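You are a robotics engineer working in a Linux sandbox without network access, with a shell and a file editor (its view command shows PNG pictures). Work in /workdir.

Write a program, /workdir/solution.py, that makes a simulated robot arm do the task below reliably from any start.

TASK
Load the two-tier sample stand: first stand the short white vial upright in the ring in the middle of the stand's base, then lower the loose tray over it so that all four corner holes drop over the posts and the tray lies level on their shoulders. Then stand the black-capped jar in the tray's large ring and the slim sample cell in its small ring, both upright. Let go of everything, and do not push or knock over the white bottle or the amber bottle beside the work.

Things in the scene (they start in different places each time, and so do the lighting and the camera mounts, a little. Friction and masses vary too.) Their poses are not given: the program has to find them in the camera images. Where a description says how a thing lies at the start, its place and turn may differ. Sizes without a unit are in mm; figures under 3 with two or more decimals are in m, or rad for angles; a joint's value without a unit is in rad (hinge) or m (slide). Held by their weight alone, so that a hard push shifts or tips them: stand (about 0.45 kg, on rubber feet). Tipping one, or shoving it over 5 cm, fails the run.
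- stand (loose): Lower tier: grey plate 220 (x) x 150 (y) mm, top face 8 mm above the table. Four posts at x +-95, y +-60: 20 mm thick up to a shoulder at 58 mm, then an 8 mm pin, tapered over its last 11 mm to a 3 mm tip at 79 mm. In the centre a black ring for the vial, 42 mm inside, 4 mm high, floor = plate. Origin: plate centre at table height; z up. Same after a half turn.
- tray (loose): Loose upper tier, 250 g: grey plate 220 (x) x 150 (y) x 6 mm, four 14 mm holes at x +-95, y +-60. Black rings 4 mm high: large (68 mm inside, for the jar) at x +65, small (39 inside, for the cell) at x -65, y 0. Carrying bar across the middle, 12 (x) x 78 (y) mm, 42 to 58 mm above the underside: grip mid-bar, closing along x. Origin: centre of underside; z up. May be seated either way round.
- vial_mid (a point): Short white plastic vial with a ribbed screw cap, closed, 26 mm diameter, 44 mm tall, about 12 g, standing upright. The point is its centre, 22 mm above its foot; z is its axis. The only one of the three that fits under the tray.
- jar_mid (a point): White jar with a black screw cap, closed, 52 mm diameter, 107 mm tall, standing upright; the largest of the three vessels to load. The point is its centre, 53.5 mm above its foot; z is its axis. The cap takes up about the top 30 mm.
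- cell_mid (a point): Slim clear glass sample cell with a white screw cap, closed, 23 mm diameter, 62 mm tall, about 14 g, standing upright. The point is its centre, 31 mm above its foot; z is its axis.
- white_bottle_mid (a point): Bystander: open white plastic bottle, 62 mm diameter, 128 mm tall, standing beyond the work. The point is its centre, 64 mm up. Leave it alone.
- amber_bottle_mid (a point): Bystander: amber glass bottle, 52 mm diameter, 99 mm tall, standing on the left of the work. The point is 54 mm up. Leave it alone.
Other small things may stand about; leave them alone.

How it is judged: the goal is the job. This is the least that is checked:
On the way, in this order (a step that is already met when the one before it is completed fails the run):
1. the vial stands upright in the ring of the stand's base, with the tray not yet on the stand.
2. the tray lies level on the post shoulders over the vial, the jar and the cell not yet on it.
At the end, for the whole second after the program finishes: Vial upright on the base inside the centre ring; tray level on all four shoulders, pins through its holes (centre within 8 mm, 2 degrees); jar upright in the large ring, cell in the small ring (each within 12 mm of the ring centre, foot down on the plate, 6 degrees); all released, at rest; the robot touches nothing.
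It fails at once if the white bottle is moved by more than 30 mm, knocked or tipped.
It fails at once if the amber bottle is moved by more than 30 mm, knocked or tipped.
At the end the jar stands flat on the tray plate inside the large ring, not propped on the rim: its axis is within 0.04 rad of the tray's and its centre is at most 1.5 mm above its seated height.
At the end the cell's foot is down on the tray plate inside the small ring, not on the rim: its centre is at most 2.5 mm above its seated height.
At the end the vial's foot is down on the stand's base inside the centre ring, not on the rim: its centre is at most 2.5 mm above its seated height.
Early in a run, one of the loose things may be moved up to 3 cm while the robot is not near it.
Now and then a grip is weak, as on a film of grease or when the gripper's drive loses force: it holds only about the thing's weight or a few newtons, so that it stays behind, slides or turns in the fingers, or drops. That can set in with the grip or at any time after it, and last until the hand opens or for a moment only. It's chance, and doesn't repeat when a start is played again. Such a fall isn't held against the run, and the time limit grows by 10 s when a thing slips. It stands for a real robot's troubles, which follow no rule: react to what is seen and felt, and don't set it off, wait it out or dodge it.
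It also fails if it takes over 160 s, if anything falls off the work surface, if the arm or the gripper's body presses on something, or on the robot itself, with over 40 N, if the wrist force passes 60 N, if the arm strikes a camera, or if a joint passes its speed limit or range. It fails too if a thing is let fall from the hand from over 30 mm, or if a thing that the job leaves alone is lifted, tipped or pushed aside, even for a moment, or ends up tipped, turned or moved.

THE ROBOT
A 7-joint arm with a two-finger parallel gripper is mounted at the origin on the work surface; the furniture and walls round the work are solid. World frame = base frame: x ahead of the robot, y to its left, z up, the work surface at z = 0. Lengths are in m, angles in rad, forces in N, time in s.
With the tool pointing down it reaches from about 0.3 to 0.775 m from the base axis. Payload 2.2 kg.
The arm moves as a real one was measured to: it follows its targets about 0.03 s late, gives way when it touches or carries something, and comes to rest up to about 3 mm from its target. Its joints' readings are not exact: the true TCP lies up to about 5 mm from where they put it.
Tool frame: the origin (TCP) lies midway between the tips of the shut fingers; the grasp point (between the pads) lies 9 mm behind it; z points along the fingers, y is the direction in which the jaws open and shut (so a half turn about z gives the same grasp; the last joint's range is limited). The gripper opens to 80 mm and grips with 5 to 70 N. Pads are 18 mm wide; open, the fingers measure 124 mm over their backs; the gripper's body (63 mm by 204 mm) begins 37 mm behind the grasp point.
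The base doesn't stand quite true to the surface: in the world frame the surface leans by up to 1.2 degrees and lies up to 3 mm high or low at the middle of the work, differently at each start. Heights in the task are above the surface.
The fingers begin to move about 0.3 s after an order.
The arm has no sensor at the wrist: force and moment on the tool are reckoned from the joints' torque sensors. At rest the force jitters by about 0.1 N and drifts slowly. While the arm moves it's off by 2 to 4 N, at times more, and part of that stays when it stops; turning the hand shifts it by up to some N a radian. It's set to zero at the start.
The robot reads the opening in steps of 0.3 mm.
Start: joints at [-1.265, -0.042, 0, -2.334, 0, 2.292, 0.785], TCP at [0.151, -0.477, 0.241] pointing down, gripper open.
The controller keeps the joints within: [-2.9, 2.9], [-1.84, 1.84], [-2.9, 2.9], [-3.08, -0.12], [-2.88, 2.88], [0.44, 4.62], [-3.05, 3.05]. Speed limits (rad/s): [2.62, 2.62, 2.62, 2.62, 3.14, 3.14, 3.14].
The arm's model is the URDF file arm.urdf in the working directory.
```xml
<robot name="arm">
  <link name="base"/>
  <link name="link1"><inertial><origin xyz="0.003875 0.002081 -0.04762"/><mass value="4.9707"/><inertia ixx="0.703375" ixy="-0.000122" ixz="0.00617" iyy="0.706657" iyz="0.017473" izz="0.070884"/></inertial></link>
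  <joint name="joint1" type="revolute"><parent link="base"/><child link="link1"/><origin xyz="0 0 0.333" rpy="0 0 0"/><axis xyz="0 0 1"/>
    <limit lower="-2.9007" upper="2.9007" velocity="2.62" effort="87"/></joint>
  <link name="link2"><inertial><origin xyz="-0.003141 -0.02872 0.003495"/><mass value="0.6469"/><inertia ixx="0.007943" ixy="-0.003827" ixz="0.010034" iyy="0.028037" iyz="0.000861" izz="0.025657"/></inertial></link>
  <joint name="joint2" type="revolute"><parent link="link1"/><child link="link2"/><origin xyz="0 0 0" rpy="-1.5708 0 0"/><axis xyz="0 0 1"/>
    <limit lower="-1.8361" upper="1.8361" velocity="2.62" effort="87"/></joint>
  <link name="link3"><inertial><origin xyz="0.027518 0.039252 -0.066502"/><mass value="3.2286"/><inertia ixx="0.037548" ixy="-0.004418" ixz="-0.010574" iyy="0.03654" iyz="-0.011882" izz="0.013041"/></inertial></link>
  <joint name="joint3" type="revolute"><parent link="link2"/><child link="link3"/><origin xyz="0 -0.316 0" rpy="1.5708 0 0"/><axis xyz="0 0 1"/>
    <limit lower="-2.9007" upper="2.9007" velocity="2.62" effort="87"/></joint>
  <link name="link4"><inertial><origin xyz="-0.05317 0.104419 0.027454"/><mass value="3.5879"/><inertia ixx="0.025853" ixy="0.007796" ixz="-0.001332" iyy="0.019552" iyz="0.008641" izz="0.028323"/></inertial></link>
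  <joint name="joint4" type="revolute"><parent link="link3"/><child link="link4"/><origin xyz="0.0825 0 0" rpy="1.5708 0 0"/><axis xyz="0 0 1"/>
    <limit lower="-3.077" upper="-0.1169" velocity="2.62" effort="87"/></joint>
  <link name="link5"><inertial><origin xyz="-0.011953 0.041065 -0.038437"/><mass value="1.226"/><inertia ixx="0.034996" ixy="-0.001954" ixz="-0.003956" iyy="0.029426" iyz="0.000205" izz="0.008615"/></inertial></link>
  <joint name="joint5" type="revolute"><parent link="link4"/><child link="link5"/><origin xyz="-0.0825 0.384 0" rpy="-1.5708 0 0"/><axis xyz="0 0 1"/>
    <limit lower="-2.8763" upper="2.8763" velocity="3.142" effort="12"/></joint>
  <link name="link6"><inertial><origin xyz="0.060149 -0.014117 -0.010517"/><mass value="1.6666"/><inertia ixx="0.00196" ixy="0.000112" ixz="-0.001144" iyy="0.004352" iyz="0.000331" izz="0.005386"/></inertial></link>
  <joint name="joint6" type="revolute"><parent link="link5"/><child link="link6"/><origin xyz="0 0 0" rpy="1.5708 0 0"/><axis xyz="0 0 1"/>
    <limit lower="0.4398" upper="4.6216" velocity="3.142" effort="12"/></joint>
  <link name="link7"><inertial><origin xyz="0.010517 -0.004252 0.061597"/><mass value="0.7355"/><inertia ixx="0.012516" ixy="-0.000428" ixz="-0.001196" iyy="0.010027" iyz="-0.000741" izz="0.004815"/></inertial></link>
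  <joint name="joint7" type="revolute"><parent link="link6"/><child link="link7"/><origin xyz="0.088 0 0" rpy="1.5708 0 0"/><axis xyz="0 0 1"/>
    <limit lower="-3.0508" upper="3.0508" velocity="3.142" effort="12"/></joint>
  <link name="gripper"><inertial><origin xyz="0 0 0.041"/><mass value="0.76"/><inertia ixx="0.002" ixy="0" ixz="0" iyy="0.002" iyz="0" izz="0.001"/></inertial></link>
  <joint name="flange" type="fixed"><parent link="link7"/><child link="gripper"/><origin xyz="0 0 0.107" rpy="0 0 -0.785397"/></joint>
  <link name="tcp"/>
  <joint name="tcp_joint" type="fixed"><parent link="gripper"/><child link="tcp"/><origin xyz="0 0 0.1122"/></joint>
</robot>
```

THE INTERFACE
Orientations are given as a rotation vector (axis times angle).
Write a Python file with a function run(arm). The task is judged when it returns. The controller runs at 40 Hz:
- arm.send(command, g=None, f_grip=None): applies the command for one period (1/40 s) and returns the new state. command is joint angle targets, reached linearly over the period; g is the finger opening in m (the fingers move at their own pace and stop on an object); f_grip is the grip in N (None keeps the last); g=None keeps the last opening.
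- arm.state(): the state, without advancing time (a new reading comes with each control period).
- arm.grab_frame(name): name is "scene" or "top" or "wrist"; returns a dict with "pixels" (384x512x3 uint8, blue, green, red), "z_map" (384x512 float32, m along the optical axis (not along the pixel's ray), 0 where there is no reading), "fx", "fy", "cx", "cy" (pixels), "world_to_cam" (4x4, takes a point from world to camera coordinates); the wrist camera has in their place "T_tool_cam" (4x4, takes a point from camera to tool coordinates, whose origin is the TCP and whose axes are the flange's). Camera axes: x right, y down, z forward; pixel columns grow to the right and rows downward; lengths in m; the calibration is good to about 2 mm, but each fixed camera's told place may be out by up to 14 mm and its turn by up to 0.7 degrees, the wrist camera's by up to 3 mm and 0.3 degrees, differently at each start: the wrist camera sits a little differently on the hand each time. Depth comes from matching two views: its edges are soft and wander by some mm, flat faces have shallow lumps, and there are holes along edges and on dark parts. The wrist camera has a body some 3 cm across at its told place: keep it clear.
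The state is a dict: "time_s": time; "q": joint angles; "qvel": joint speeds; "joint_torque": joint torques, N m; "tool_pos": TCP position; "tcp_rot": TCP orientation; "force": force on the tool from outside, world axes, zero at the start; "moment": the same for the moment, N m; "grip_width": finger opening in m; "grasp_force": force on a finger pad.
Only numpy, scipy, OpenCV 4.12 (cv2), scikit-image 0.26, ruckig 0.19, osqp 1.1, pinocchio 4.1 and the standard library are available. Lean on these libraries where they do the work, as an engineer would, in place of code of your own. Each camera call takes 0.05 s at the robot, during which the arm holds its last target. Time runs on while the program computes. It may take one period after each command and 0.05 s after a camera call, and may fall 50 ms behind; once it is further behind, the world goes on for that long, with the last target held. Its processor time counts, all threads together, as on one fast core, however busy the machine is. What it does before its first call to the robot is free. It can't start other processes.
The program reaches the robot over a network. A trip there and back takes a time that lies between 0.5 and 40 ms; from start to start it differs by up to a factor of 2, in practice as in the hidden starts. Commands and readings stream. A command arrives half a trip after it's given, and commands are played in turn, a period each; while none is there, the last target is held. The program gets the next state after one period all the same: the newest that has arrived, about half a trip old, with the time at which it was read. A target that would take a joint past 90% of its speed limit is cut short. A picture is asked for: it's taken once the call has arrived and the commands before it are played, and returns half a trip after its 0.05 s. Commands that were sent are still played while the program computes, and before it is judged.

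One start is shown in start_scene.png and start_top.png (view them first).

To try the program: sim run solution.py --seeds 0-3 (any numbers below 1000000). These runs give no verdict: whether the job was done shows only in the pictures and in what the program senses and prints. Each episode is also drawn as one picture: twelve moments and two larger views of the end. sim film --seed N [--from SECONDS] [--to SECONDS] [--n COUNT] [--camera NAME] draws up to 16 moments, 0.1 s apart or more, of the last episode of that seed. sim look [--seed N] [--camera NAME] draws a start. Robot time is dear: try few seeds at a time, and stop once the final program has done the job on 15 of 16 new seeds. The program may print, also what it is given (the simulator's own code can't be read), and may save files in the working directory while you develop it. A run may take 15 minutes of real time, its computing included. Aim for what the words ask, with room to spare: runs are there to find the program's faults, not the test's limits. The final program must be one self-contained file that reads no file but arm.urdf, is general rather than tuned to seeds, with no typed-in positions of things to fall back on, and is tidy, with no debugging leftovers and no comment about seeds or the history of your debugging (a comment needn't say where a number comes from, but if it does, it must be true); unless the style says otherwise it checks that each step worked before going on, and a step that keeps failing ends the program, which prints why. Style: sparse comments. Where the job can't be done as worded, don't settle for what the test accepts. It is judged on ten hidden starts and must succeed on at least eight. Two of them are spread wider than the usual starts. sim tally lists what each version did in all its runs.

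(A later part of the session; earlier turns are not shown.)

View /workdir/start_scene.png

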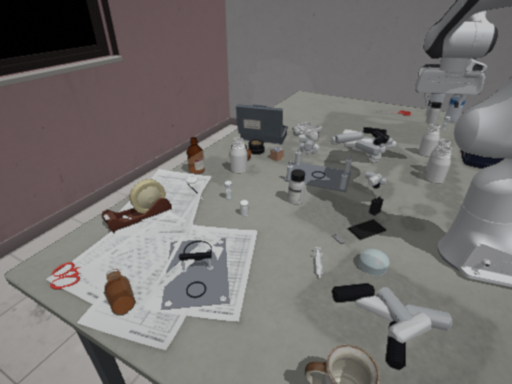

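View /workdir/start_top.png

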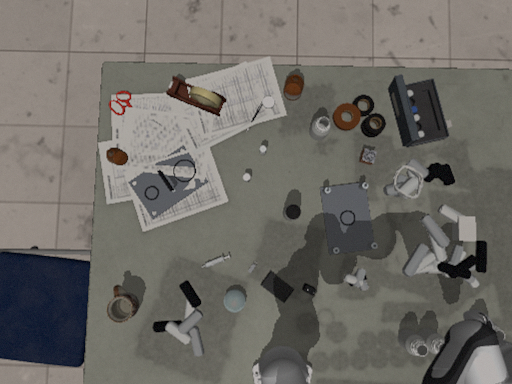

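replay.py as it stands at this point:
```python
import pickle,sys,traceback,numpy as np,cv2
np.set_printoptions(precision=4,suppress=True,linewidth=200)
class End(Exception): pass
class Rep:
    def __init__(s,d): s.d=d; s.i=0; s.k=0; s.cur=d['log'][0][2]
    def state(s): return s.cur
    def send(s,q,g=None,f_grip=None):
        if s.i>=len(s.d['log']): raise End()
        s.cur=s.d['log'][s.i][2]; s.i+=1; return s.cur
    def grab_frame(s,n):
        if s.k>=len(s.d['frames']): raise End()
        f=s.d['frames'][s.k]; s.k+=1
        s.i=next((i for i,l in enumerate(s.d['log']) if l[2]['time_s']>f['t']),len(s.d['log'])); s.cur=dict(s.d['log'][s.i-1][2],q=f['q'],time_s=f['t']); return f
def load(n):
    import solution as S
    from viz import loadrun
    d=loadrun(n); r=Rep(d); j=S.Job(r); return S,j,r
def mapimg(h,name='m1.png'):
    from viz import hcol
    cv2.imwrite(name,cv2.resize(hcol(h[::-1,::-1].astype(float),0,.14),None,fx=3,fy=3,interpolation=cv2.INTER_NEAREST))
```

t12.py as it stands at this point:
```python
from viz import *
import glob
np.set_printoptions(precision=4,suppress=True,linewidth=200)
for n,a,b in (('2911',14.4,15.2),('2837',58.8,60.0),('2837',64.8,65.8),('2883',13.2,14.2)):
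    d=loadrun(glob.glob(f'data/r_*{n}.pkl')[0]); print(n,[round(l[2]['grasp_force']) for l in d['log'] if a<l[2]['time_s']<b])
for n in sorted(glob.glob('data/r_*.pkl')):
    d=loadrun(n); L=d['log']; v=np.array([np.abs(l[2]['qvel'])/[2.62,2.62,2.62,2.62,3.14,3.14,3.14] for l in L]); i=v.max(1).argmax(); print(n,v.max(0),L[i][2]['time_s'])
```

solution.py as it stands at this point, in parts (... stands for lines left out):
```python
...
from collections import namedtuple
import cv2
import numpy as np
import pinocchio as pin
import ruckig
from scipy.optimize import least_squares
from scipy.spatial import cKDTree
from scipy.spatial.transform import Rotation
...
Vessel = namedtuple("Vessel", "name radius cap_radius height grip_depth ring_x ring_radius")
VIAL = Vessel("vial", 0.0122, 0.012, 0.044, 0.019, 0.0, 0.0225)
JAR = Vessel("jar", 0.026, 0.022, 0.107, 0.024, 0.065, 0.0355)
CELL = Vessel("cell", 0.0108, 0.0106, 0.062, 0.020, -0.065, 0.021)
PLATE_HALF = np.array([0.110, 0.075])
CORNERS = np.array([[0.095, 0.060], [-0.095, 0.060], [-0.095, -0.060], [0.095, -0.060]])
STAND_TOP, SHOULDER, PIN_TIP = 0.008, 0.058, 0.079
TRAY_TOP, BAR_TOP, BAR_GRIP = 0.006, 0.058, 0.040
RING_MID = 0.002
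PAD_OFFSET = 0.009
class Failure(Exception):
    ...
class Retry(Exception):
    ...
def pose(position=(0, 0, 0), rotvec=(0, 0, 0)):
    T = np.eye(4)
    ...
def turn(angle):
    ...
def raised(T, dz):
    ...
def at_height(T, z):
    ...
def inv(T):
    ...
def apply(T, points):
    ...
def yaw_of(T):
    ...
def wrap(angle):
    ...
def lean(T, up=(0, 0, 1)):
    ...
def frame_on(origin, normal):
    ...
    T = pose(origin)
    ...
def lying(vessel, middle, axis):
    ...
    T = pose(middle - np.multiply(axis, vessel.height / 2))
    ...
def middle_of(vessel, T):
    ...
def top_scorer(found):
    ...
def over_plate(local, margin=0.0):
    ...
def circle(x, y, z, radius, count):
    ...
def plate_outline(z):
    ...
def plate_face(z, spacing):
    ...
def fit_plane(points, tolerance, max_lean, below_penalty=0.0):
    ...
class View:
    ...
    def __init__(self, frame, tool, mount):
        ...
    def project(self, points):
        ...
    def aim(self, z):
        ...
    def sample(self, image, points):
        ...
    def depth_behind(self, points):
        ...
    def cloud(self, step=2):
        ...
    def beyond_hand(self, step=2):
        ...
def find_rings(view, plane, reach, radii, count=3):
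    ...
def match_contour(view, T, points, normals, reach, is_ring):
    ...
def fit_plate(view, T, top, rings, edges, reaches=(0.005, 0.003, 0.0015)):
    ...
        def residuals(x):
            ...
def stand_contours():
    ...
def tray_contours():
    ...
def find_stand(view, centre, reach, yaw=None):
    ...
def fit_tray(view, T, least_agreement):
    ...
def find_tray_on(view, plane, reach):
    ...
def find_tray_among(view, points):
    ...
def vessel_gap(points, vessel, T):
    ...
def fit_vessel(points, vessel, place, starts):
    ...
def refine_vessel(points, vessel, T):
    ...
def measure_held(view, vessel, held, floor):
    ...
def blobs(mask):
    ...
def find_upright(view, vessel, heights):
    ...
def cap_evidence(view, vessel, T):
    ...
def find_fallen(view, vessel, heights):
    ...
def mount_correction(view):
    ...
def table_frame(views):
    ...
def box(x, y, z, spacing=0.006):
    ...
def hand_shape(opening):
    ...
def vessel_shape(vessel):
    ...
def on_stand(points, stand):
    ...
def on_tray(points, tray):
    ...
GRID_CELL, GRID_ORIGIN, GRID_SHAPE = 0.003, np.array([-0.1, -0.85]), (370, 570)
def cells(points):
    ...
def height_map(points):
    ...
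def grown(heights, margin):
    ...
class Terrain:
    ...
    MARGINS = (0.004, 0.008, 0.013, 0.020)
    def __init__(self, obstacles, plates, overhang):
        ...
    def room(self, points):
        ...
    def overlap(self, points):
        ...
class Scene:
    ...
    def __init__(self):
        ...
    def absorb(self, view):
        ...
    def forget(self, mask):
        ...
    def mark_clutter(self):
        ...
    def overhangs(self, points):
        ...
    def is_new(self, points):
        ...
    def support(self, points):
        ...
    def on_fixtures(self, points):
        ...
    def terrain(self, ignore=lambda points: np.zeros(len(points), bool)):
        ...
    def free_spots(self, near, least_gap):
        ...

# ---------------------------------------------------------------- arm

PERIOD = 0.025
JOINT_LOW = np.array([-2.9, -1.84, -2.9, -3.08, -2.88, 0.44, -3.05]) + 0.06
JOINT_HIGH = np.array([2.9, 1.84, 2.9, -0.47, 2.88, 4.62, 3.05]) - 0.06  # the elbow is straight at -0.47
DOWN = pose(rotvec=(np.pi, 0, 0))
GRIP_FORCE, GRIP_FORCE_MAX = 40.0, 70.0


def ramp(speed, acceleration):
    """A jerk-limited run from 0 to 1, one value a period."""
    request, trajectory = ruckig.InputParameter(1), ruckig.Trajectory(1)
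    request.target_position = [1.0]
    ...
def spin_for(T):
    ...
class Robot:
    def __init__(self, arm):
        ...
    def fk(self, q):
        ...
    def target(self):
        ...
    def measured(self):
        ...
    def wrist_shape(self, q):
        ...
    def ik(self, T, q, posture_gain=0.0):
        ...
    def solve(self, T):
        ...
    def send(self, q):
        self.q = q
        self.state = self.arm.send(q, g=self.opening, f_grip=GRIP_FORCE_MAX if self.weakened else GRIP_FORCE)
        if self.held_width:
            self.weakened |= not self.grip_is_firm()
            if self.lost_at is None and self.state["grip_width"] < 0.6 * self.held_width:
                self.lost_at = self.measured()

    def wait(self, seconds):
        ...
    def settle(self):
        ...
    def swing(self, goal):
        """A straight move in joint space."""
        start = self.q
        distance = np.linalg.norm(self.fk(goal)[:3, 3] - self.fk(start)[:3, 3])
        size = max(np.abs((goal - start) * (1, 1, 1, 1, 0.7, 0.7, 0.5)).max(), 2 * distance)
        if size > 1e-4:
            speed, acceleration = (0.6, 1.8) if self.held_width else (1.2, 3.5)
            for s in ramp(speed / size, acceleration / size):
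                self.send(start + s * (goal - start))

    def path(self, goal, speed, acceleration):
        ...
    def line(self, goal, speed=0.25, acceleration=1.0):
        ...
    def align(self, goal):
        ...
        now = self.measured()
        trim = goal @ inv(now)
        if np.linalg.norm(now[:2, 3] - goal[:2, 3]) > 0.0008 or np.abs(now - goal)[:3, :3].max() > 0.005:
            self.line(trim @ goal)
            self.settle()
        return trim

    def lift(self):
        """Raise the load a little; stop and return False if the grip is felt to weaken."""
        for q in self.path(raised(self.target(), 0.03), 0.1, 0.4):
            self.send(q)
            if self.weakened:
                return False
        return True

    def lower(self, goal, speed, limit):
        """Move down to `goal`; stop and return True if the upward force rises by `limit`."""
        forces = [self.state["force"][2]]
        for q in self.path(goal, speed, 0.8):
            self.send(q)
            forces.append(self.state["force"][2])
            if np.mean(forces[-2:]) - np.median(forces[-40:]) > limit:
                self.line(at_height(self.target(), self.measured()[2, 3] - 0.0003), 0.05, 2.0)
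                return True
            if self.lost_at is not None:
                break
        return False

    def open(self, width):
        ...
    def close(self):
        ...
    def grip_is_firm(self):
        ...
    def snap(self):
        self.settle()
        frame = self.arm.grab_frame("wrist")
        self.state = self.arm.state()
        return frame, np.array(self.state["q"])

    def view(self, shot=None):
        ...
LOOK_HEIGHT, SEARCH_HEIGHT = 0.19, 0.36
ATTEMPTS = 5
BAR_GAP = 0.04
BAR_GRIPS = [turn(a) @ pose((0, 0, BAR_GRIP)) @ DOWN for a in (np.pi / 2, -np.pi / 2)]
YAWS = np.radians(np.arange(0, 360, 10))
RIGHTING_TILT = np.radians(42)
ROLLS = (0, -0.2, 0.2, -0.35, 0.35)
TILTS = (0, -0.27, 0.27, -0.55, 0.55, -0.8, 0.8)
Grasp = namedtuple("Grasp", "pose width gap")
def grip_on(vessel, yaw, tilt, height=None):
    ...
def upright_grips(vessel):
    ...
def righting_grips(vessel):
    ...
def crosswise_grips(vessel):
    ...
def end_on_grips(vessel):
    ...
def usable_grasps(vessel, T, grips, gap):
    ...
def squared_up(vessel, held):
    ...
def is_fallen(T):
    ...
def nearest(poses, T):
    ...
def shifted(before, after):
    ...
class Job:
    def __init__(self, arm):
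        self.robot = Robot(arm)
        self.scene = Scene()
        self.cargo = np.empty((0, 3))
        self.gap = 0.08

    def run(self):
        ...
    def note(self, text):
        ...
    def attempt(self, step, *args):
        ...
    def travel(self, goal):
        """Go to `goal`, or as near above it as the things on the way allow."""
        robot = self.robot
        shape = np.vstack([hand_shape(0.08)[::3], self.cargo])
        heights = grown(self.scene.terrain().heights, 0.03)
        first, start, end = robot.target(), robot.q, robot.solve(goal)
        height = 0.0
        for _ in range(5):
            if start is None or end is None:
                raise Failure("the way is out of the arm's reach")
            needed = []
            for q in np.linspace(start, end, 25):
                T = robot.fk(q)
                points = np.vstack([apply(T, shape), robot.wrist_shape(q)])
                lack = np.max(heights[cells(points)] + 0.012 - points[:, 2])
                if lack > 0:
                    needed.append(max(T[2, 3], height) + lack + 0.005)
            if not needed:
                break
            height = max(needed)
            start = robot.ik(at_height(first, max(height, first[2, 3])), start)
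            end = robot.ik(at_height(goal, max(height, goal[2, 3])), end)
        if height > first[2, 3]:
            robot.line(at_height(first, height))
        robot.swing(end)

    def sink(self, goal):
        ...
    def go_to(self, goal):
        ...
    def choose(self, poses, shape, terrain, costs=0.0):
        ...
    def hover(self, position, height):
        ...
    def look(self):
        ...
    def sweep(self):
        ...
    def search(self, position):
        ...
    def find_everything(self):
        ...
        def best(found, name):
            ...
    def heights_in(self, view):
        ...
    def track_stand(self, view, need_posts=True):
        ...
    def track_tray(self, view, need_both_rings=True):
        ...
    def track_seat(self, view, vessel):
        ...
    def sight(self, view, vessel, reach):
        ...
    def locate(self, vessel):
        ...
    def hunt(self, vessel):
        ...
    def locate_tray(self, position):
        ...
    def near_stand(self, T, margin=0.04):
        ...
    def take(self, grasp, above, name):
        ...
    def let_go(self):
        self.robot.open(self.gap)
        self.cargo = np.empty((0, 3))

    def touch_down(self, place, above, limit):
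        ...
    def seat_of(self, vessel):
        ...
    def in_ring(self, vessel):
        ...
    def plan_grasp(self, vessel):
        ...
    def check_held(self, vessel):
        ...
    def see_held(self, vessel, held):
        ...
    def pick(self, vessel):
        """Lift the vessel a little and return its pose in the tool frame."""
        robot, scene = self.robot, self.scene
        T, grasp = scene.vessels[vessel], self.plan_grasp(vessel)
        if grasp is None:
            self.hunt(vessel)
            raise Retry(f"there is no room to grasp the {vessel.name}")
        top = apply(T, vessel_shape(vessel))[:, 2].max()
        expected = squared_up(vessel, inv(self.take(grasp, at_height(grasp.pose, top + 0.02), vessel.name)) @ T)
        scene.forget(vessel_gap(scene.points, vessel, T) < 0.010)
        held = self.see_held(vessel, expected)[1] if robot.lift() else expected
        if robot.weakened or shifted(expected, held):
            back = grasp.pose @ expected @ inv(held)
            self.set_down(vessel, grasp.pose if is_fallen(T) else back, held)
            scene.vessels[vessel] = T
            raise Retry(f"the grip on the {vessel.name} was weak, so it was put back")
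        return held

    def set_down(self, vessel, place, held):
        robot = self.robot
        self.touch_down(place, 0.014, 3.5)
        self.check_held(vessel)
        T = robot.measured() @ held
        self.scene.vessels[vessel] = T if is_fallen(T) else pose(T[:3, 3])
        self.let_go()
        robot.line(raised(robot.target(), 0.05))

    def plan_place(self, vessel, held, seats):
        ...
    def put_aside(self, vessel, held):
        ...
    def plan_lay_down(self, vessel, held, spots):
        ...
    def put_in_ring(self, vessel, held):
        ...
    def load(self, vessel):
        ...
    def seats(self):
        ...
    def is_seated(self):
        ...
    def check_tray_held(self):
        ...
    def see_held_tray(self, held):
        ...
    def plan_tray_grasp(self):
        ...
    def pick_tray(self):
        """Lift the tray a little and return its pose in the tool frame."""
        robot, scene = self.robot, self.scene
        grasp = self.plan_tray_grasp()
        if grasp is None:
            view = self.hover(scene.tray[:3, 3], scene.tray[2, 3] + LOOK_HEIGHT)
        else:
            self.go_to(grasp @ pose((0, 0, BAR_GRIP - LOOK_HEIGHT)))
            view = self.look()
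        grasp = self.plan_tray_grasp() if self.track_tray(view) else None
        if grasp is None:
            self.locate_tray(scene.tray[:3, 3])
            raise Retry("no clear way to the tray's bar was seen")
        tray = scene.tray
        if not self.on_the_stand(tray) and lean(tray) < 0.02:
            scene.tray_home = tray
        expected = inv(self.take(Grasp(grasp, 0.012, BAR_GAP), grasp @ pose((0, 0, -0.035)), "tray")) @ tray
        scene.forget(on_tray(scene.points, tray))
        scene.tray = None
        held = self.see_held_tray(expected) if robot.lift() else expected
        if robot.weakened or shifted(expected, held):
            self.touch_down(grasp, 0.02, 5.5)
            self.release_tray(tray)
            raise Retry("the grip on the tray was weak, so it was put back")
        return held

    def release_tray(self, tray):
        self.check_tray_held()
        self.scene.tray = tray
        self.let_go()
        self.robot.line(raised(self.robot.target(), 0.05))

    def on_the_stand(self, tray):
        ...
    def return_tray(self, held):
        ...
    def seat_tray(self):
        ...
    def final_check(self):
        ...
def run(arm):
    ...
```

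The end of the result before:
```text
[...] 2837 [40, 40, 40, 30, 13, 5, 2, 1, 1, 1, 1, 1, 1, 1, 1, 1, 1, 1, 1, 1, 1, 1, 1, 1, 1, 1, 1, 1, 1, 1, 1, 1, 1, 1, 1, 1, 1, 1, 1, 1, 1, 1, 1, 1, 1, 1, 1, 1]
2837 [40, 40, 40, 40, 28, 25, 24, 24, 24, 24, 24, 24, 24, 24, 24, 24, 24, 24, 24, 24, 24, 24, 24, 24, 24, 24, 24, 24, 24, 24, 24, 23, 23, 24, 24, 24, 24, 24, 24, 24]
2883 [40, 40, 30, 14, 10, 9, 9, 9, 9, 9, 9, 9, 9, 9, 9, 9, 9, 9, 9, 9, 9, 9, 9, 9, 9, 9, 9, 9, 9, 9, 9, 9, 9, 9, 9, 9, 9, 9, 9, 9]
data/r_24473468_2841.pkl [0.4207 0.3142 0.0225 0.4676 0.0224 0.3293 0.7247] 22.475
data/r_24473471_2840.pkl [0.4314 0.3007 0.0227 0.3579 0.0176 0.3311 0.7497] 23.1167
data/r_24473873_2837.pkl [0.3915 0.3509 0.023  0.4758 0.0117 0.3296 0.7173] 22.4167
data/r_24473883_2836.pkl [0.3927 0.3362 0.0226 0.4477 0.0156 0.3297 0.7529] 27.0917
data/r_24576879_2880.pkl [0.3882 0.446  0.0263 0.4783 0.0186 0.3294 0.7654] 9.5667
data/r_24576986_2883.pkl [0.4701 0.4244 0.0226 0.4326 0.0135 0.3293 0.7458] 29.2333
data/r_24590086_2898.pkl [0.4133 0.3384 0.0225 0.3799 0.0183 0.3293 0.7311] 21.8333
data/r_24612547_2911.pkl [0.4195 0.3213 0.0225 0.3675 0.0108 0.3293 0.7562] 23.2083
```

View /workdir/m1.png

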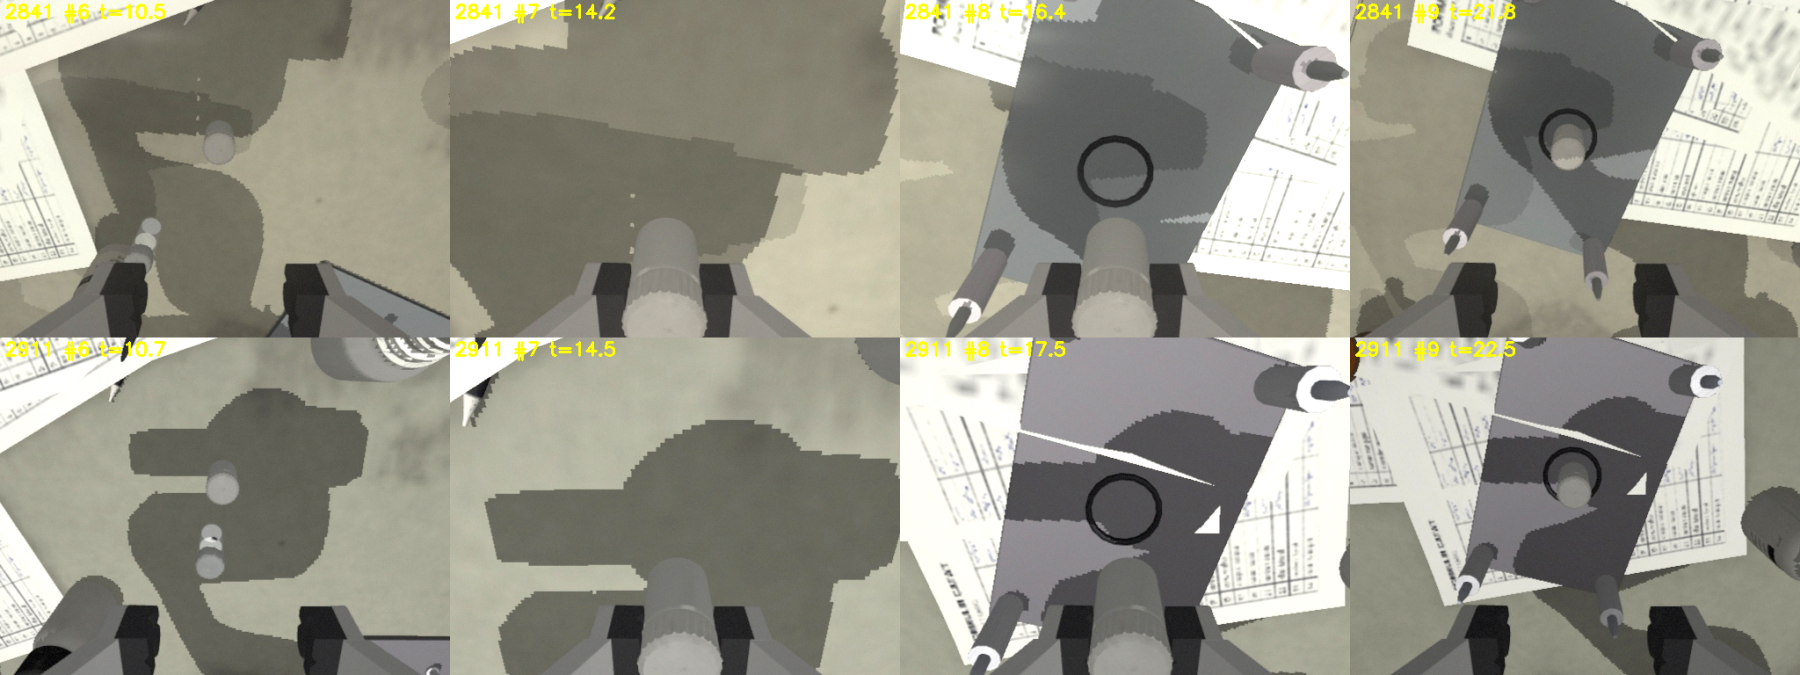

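```bash
cd /workdir; python3 - <<'E'
s=open('solution.py').read()
def rep(a,b,n=1):
    global s
    assert s.count(a)==n,(a,s.count(a)); s=s.replace(a,b)
def between(a,b,new):
    global s
    i=s.index(a); j=s.index(b,i); s=s[:i]+new+s[j:]
rep("GRIP_FORCE, GRIP_FORCE_MAX = 40.0, 70.0","GRIP_FORCE = 40.0")
rep('''        self.state = self.arm.send(q, g=self.opening, f_grip=GRIP_FORCE_MAX if self.weakened else GRIP_FORCE)
        if self.held_width:''','''        self.feel(self.arm.send(q, g=self.opening, f_grip=GRIP_FORCE))

    def feel(self, state):
        self.state = state
        if self.held_width:''')
rep('''        self.state = self.arm.state()
        return frame''','''        self.feel(self.arm.state())
        return frame''')
rep("0.7, 0.7, 0.5)","0.7, 0.7, 0.57)")
between("    def lift(self","    def lower(",'''    def lift(self, distance, speed, acceleration):
        """Go straight up; stop and return False if the grip is felt to weaken."""
        for q in self.path(raised(self.target(), distance), speed, acceleration):
            if self.weakened:
                break
            self.send(q)
        return not self.weakened

''')
rep('''        if height > first[2, 3]:
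            robot.line(at_height(first, height))
        robot.swing(end)
''','''        if self.put_back:
            if not robot.lift(max(height - first[2, 3], 0), 0.25, 0.8):
                self.put_back()
            self.put_back = None
        elif height > first[2, 3]:
            robot.line(at_height(first, height))
        robot.swing(end)
''')
rep("        self.gap = 0.08\n","        self.gap = 0.08\n        self.put_back = None  # undoes a pick for as long as the hand has only gone up\n")
rep('''        self.robot.open(self.gap)
        self.cargo = np.empty((0, 3))
''','''        self.robot.open(self.gap)
        self.cargo, self.put_back = np.empty((0, 3)), None
''')
between("        held = self.see_held(vessel, expected)[1] if robot.lift()","    def set_down(",'''        held = expected

        def put_back():
            self.set_down(vessel, grasp.pose if is_fallen(T) else grasp.pose @ expected @ inv(held), held)
            scene.vessels[vessel] = T
            raise Retry(f"the grip on the {vessel.name} was weak, so it was put back")

        if robot.lift(0.03, 0.1, 0.4):
            held = self.see_held(vessel, expected)[1]
        if robot.weakened or shifted(expected, held):
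            put_back()
        self.put_back = put_back
        return held

''')
between("        held = self.see_held_tray(expected) if robot.lift()","    def release_tray(",'''
        def put_back():
            self.touch_down(grasp, 0.02, 5.5)
            self.release_tray(tray)
            raise Retry("the grip on the tray was weak, so it was put back")

        held = self.see_held_tray(expected) if robot.lift(0.03, 0.1, 0.4) else expected
        if robot.weakened or shifted(expected, held):
            put_back()
        self.put_back = put_back
        return held

''')
open('solution.py','w').write(s)
E
cat > t13.py <<'E'
from replay import *
import glob,solution as S
for n in sorted(glob.glob('data/r_*.pkl')):
    _,j,r=load(n); C={}
    of=S.find_upright
    def fu(v,ves,h):
        c=of(v,ves,h); C.setdefault(ves.name,[]).extend(c); return c
    S.find_upright=fu; j.find_everything(); S.find_upright=of
    print(n[-8:],end=' ')
    for ves in (S.VIAL,S.JAR,S.CELL):
        p=j.scene.vessels[ves][:2,3]; c=C[ves.name]
        print(ves.name,[round(float(s),1) for s,T in c if np.linalg.norm(T[:2,3]-p)<.035],'others',[(round(float(s),1),T[:2,3].round(2)) for s,T in c if np.linalg.norm(T[:2,3]-p)>.035],end=' | ')
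    print()
E
python3 t13.py
```

```bash
cd /workdir; mkdir -p keep; mv data/r_*.pkl keep/; rm -f queue/*; q(){ echo "$2" > queue/$1.json; }; q a '{"vial":[1.3]}'; q b '{"cell":[1.3]}'; q c '{"vial":[3.6]}'; q d '{"tray":[4.0]}'; sim run dev.py --seeds 20-23| grep -v "^  printed"
```

```text
2841.pkl vial [-0.5, -0.7, -0.9, -0.3] others [(-4.4, array([ 0.26, -0.08]))] | jar [-0.2, -0.9, -0.3] others [] | cell [-0.8, -0.5, -0.9, -0.6, -0.4] others [] | 
2840.pkl vial [-0.6, -0.4, -0.6] others [(-3.8, array([ 0.26, -0.08]))] | jar [-0.4, -0.4, -0.3, -0.8] others [] | cell [-0.4, -0.4, -0.8, -2.0] others [] | 
2837.pkl vial [-1.4, -0.5, -0.4, -0.8, -0.7] others [] | jar [-0.3, -0.3, -0.4] others [] | cell [-0.6, -0.7, -0.6, -1.3, -0.7] others [] | 
2836.pkl vial [-0.5, -0.2, -0.7, -1.0] others [] | jar [-0.1, -0.3, -0.3] others [] | cell [-1.0, -0.6, -0.5, -0.7, -0.7] others [] | 
2880.pkl vial [-1.4, -0.3, -0.7, -0.7, -0.5] others [(-3.8, array([ 0.26, -0.07]))] | jar [-0.5, -0.3, -0.5] others [] | cell [-0.5, -0.5, -0.7, -0.3] others [] | 
2883.pkl vial [-0.5, -0.8, -0.5, -0.3] others [(-2.7, array([ 0.26, -0.08]))] | jar [-0.3, -0.2] others [] | cell [-0.8, -1.8, -1.1, -0.5, -0.4] others [] | 
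2898.pkl vial [-0.8, -0.4, -0.4, -1.5] others [] | jar [-0.4, -0.4, -0.3] others [] | cell [-0.6, -1.1, -1.0] others [] | 
2911.pkl vial [-0.2, -1.0, -0.5, -0.5] others [(-3.1, array([ 0.26, -0.08]))] | jar [-0.3, -0.3, -0.4, -0.4] others [] | cell [-0.8, -0.8, -0.6, -0.4] others [] |
```

```text
seed 20: ran (102.77 s, 4.36 s of it while the program computed)
  peaks (forces smoothed over 0.04 s; joint_speed as a share of its limit): {'wrist_N': 4.7, 'joint_speed': 0.69}
    {'vial': [1.3]}
    /workdir/data/r_24807699_3070.pkl
       INJECT drop vial at 14.6
     16.7 s: the vial slipped out of the fingers
     18.2 s: found the vial again, fallen
     19.5 s: standing the vial up
     32.1 s: standing the vial up
       WEAK vial t=52.27 since=3.03 gf=22.4 z=0.116
     57.8 s: the vial stands 1.2 mm from its ring's centre
     74.5 s: the tray lies on the shoulders
     86.6 s: the jar stands 2.2 mm from its ring's centre
     99.8 s: the cell stands 1.3 mm from its ring's centre
    101.2 s: the stand is loaded
seed 21: ran (71.6 s, 3.48 s of it while the program computed)
  peaks (forces smoothed over 0.04 s; joint_speed as a share of its limit): {'wrist_N': 5.02, 'joint_speed': 0.45}
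    {'tray': [4.0]}
    /workdir/data/r_24807975_3074.pkl
     22.6 s: the vial stands 1.8 mm from its ring's centre
       INJECT drop tray at 32.6
     34.7 s: the tray slipped out of the fingers
     36.0 s: found the tray again
     55.5 s: standing the vial up
     63.5 s: the grip on the vial was weak, so it was put back
     65.1 s: standing the vial up
    t
        return step(*args)
      File "solution.py", line 1437, in seat_tray
        self.attempt(self.load, VIAL)
        ~~~~~~~~~~~~^^^^^^^^^^^^^^^^^
      File "solution.py", line 952, in attempt
        return step(*args)
      File "solution.py", line 1323, in load
        self.put_aside(vessel, self.pick(vessel))
        ~~~~~~~~~~~~~~^^^^^^^^^^^^^^^^^^^^^^^^^^^
      File "solution.py", line 1280, in put_aside
        raise Failure(f"there is nowhere to put the {vessel.name} down")
    Failure: there is nowhere to put the vial down
seed 22: ran (104.62 s, 4.45 s of it while the program computed)
  peaks (forces smoothed over 0.04 s; joint_speed as a share of its limit): {'wrist_N': 6.53, 'joint_speed': 0.67}
    {'vial': [3.6]}
    /workdir/data/r_24807825_3076.pkl
       INJECT drop vial at 16.9
     19.0 s: the vial slipped out of the fingers
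     20.4 s: found the vial again, fallen
     21.8 s: standing the vial up
     33.8 s: standing the vial up
     58.9 s: the vial stands 1.1 mm from its ring's centre
     76.2 s: the tray lies on the shoulders
     88.9 s: the jar stands 0.5 mm from its ring's centre
    101.7 s: the cell stands 0.7 mm from its ring's centre
    103.0 s: the stand is loaded
seed 23: ran (110.39 s, 4.77 s of it while the program computed)
  peaks (forces smoothed over 0.04 s; joint_speed as a share of its limit): {'wrist_N': 5.25, 'joint_speed': 0.67}
    {'cell': [1.3]}
    /workdir/data/r_24807699_3073.pkl
       WEAK vial t=15.85 since=1.48 gf=22.4 z=0.065
     22.0 s: the vial stands 1.6 mm from its ring's centre
     38.9 s: the tray lies on the shoulders
     51.0 s: the jar stands 1.1 mm from its ring's centre
       WEAK cell t=55.38 since=0.02 gf=22.5 z=0.044
     57.5 s: the grip on the cell was weak, so it was put back
       INJECT drop cell at 62.7
       WEAK cell t=64.24 since=2.84 gf=0.0 z=0.181
     65.2 s: the cell slipped out of the fingers
     66.4 s: found the cell again, fallen
     67.8 s: standing the cell up
     81.7 s: standing the cell up
    107.5 s: the cell stands 2.0 mm from its ring's centre
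    108.8 s: the stand is loaded
seed 20 drawn, picture: /workdir/pics/film_39_20.png
seed 21 drawn, picture: /workdir/pics/film_39_21.png
seed 22 drawn, picture: /workdir/pics/film_39_22.png
seed 23 drawn, picture: /workdir/pics/film_39_23.png
4 run
```

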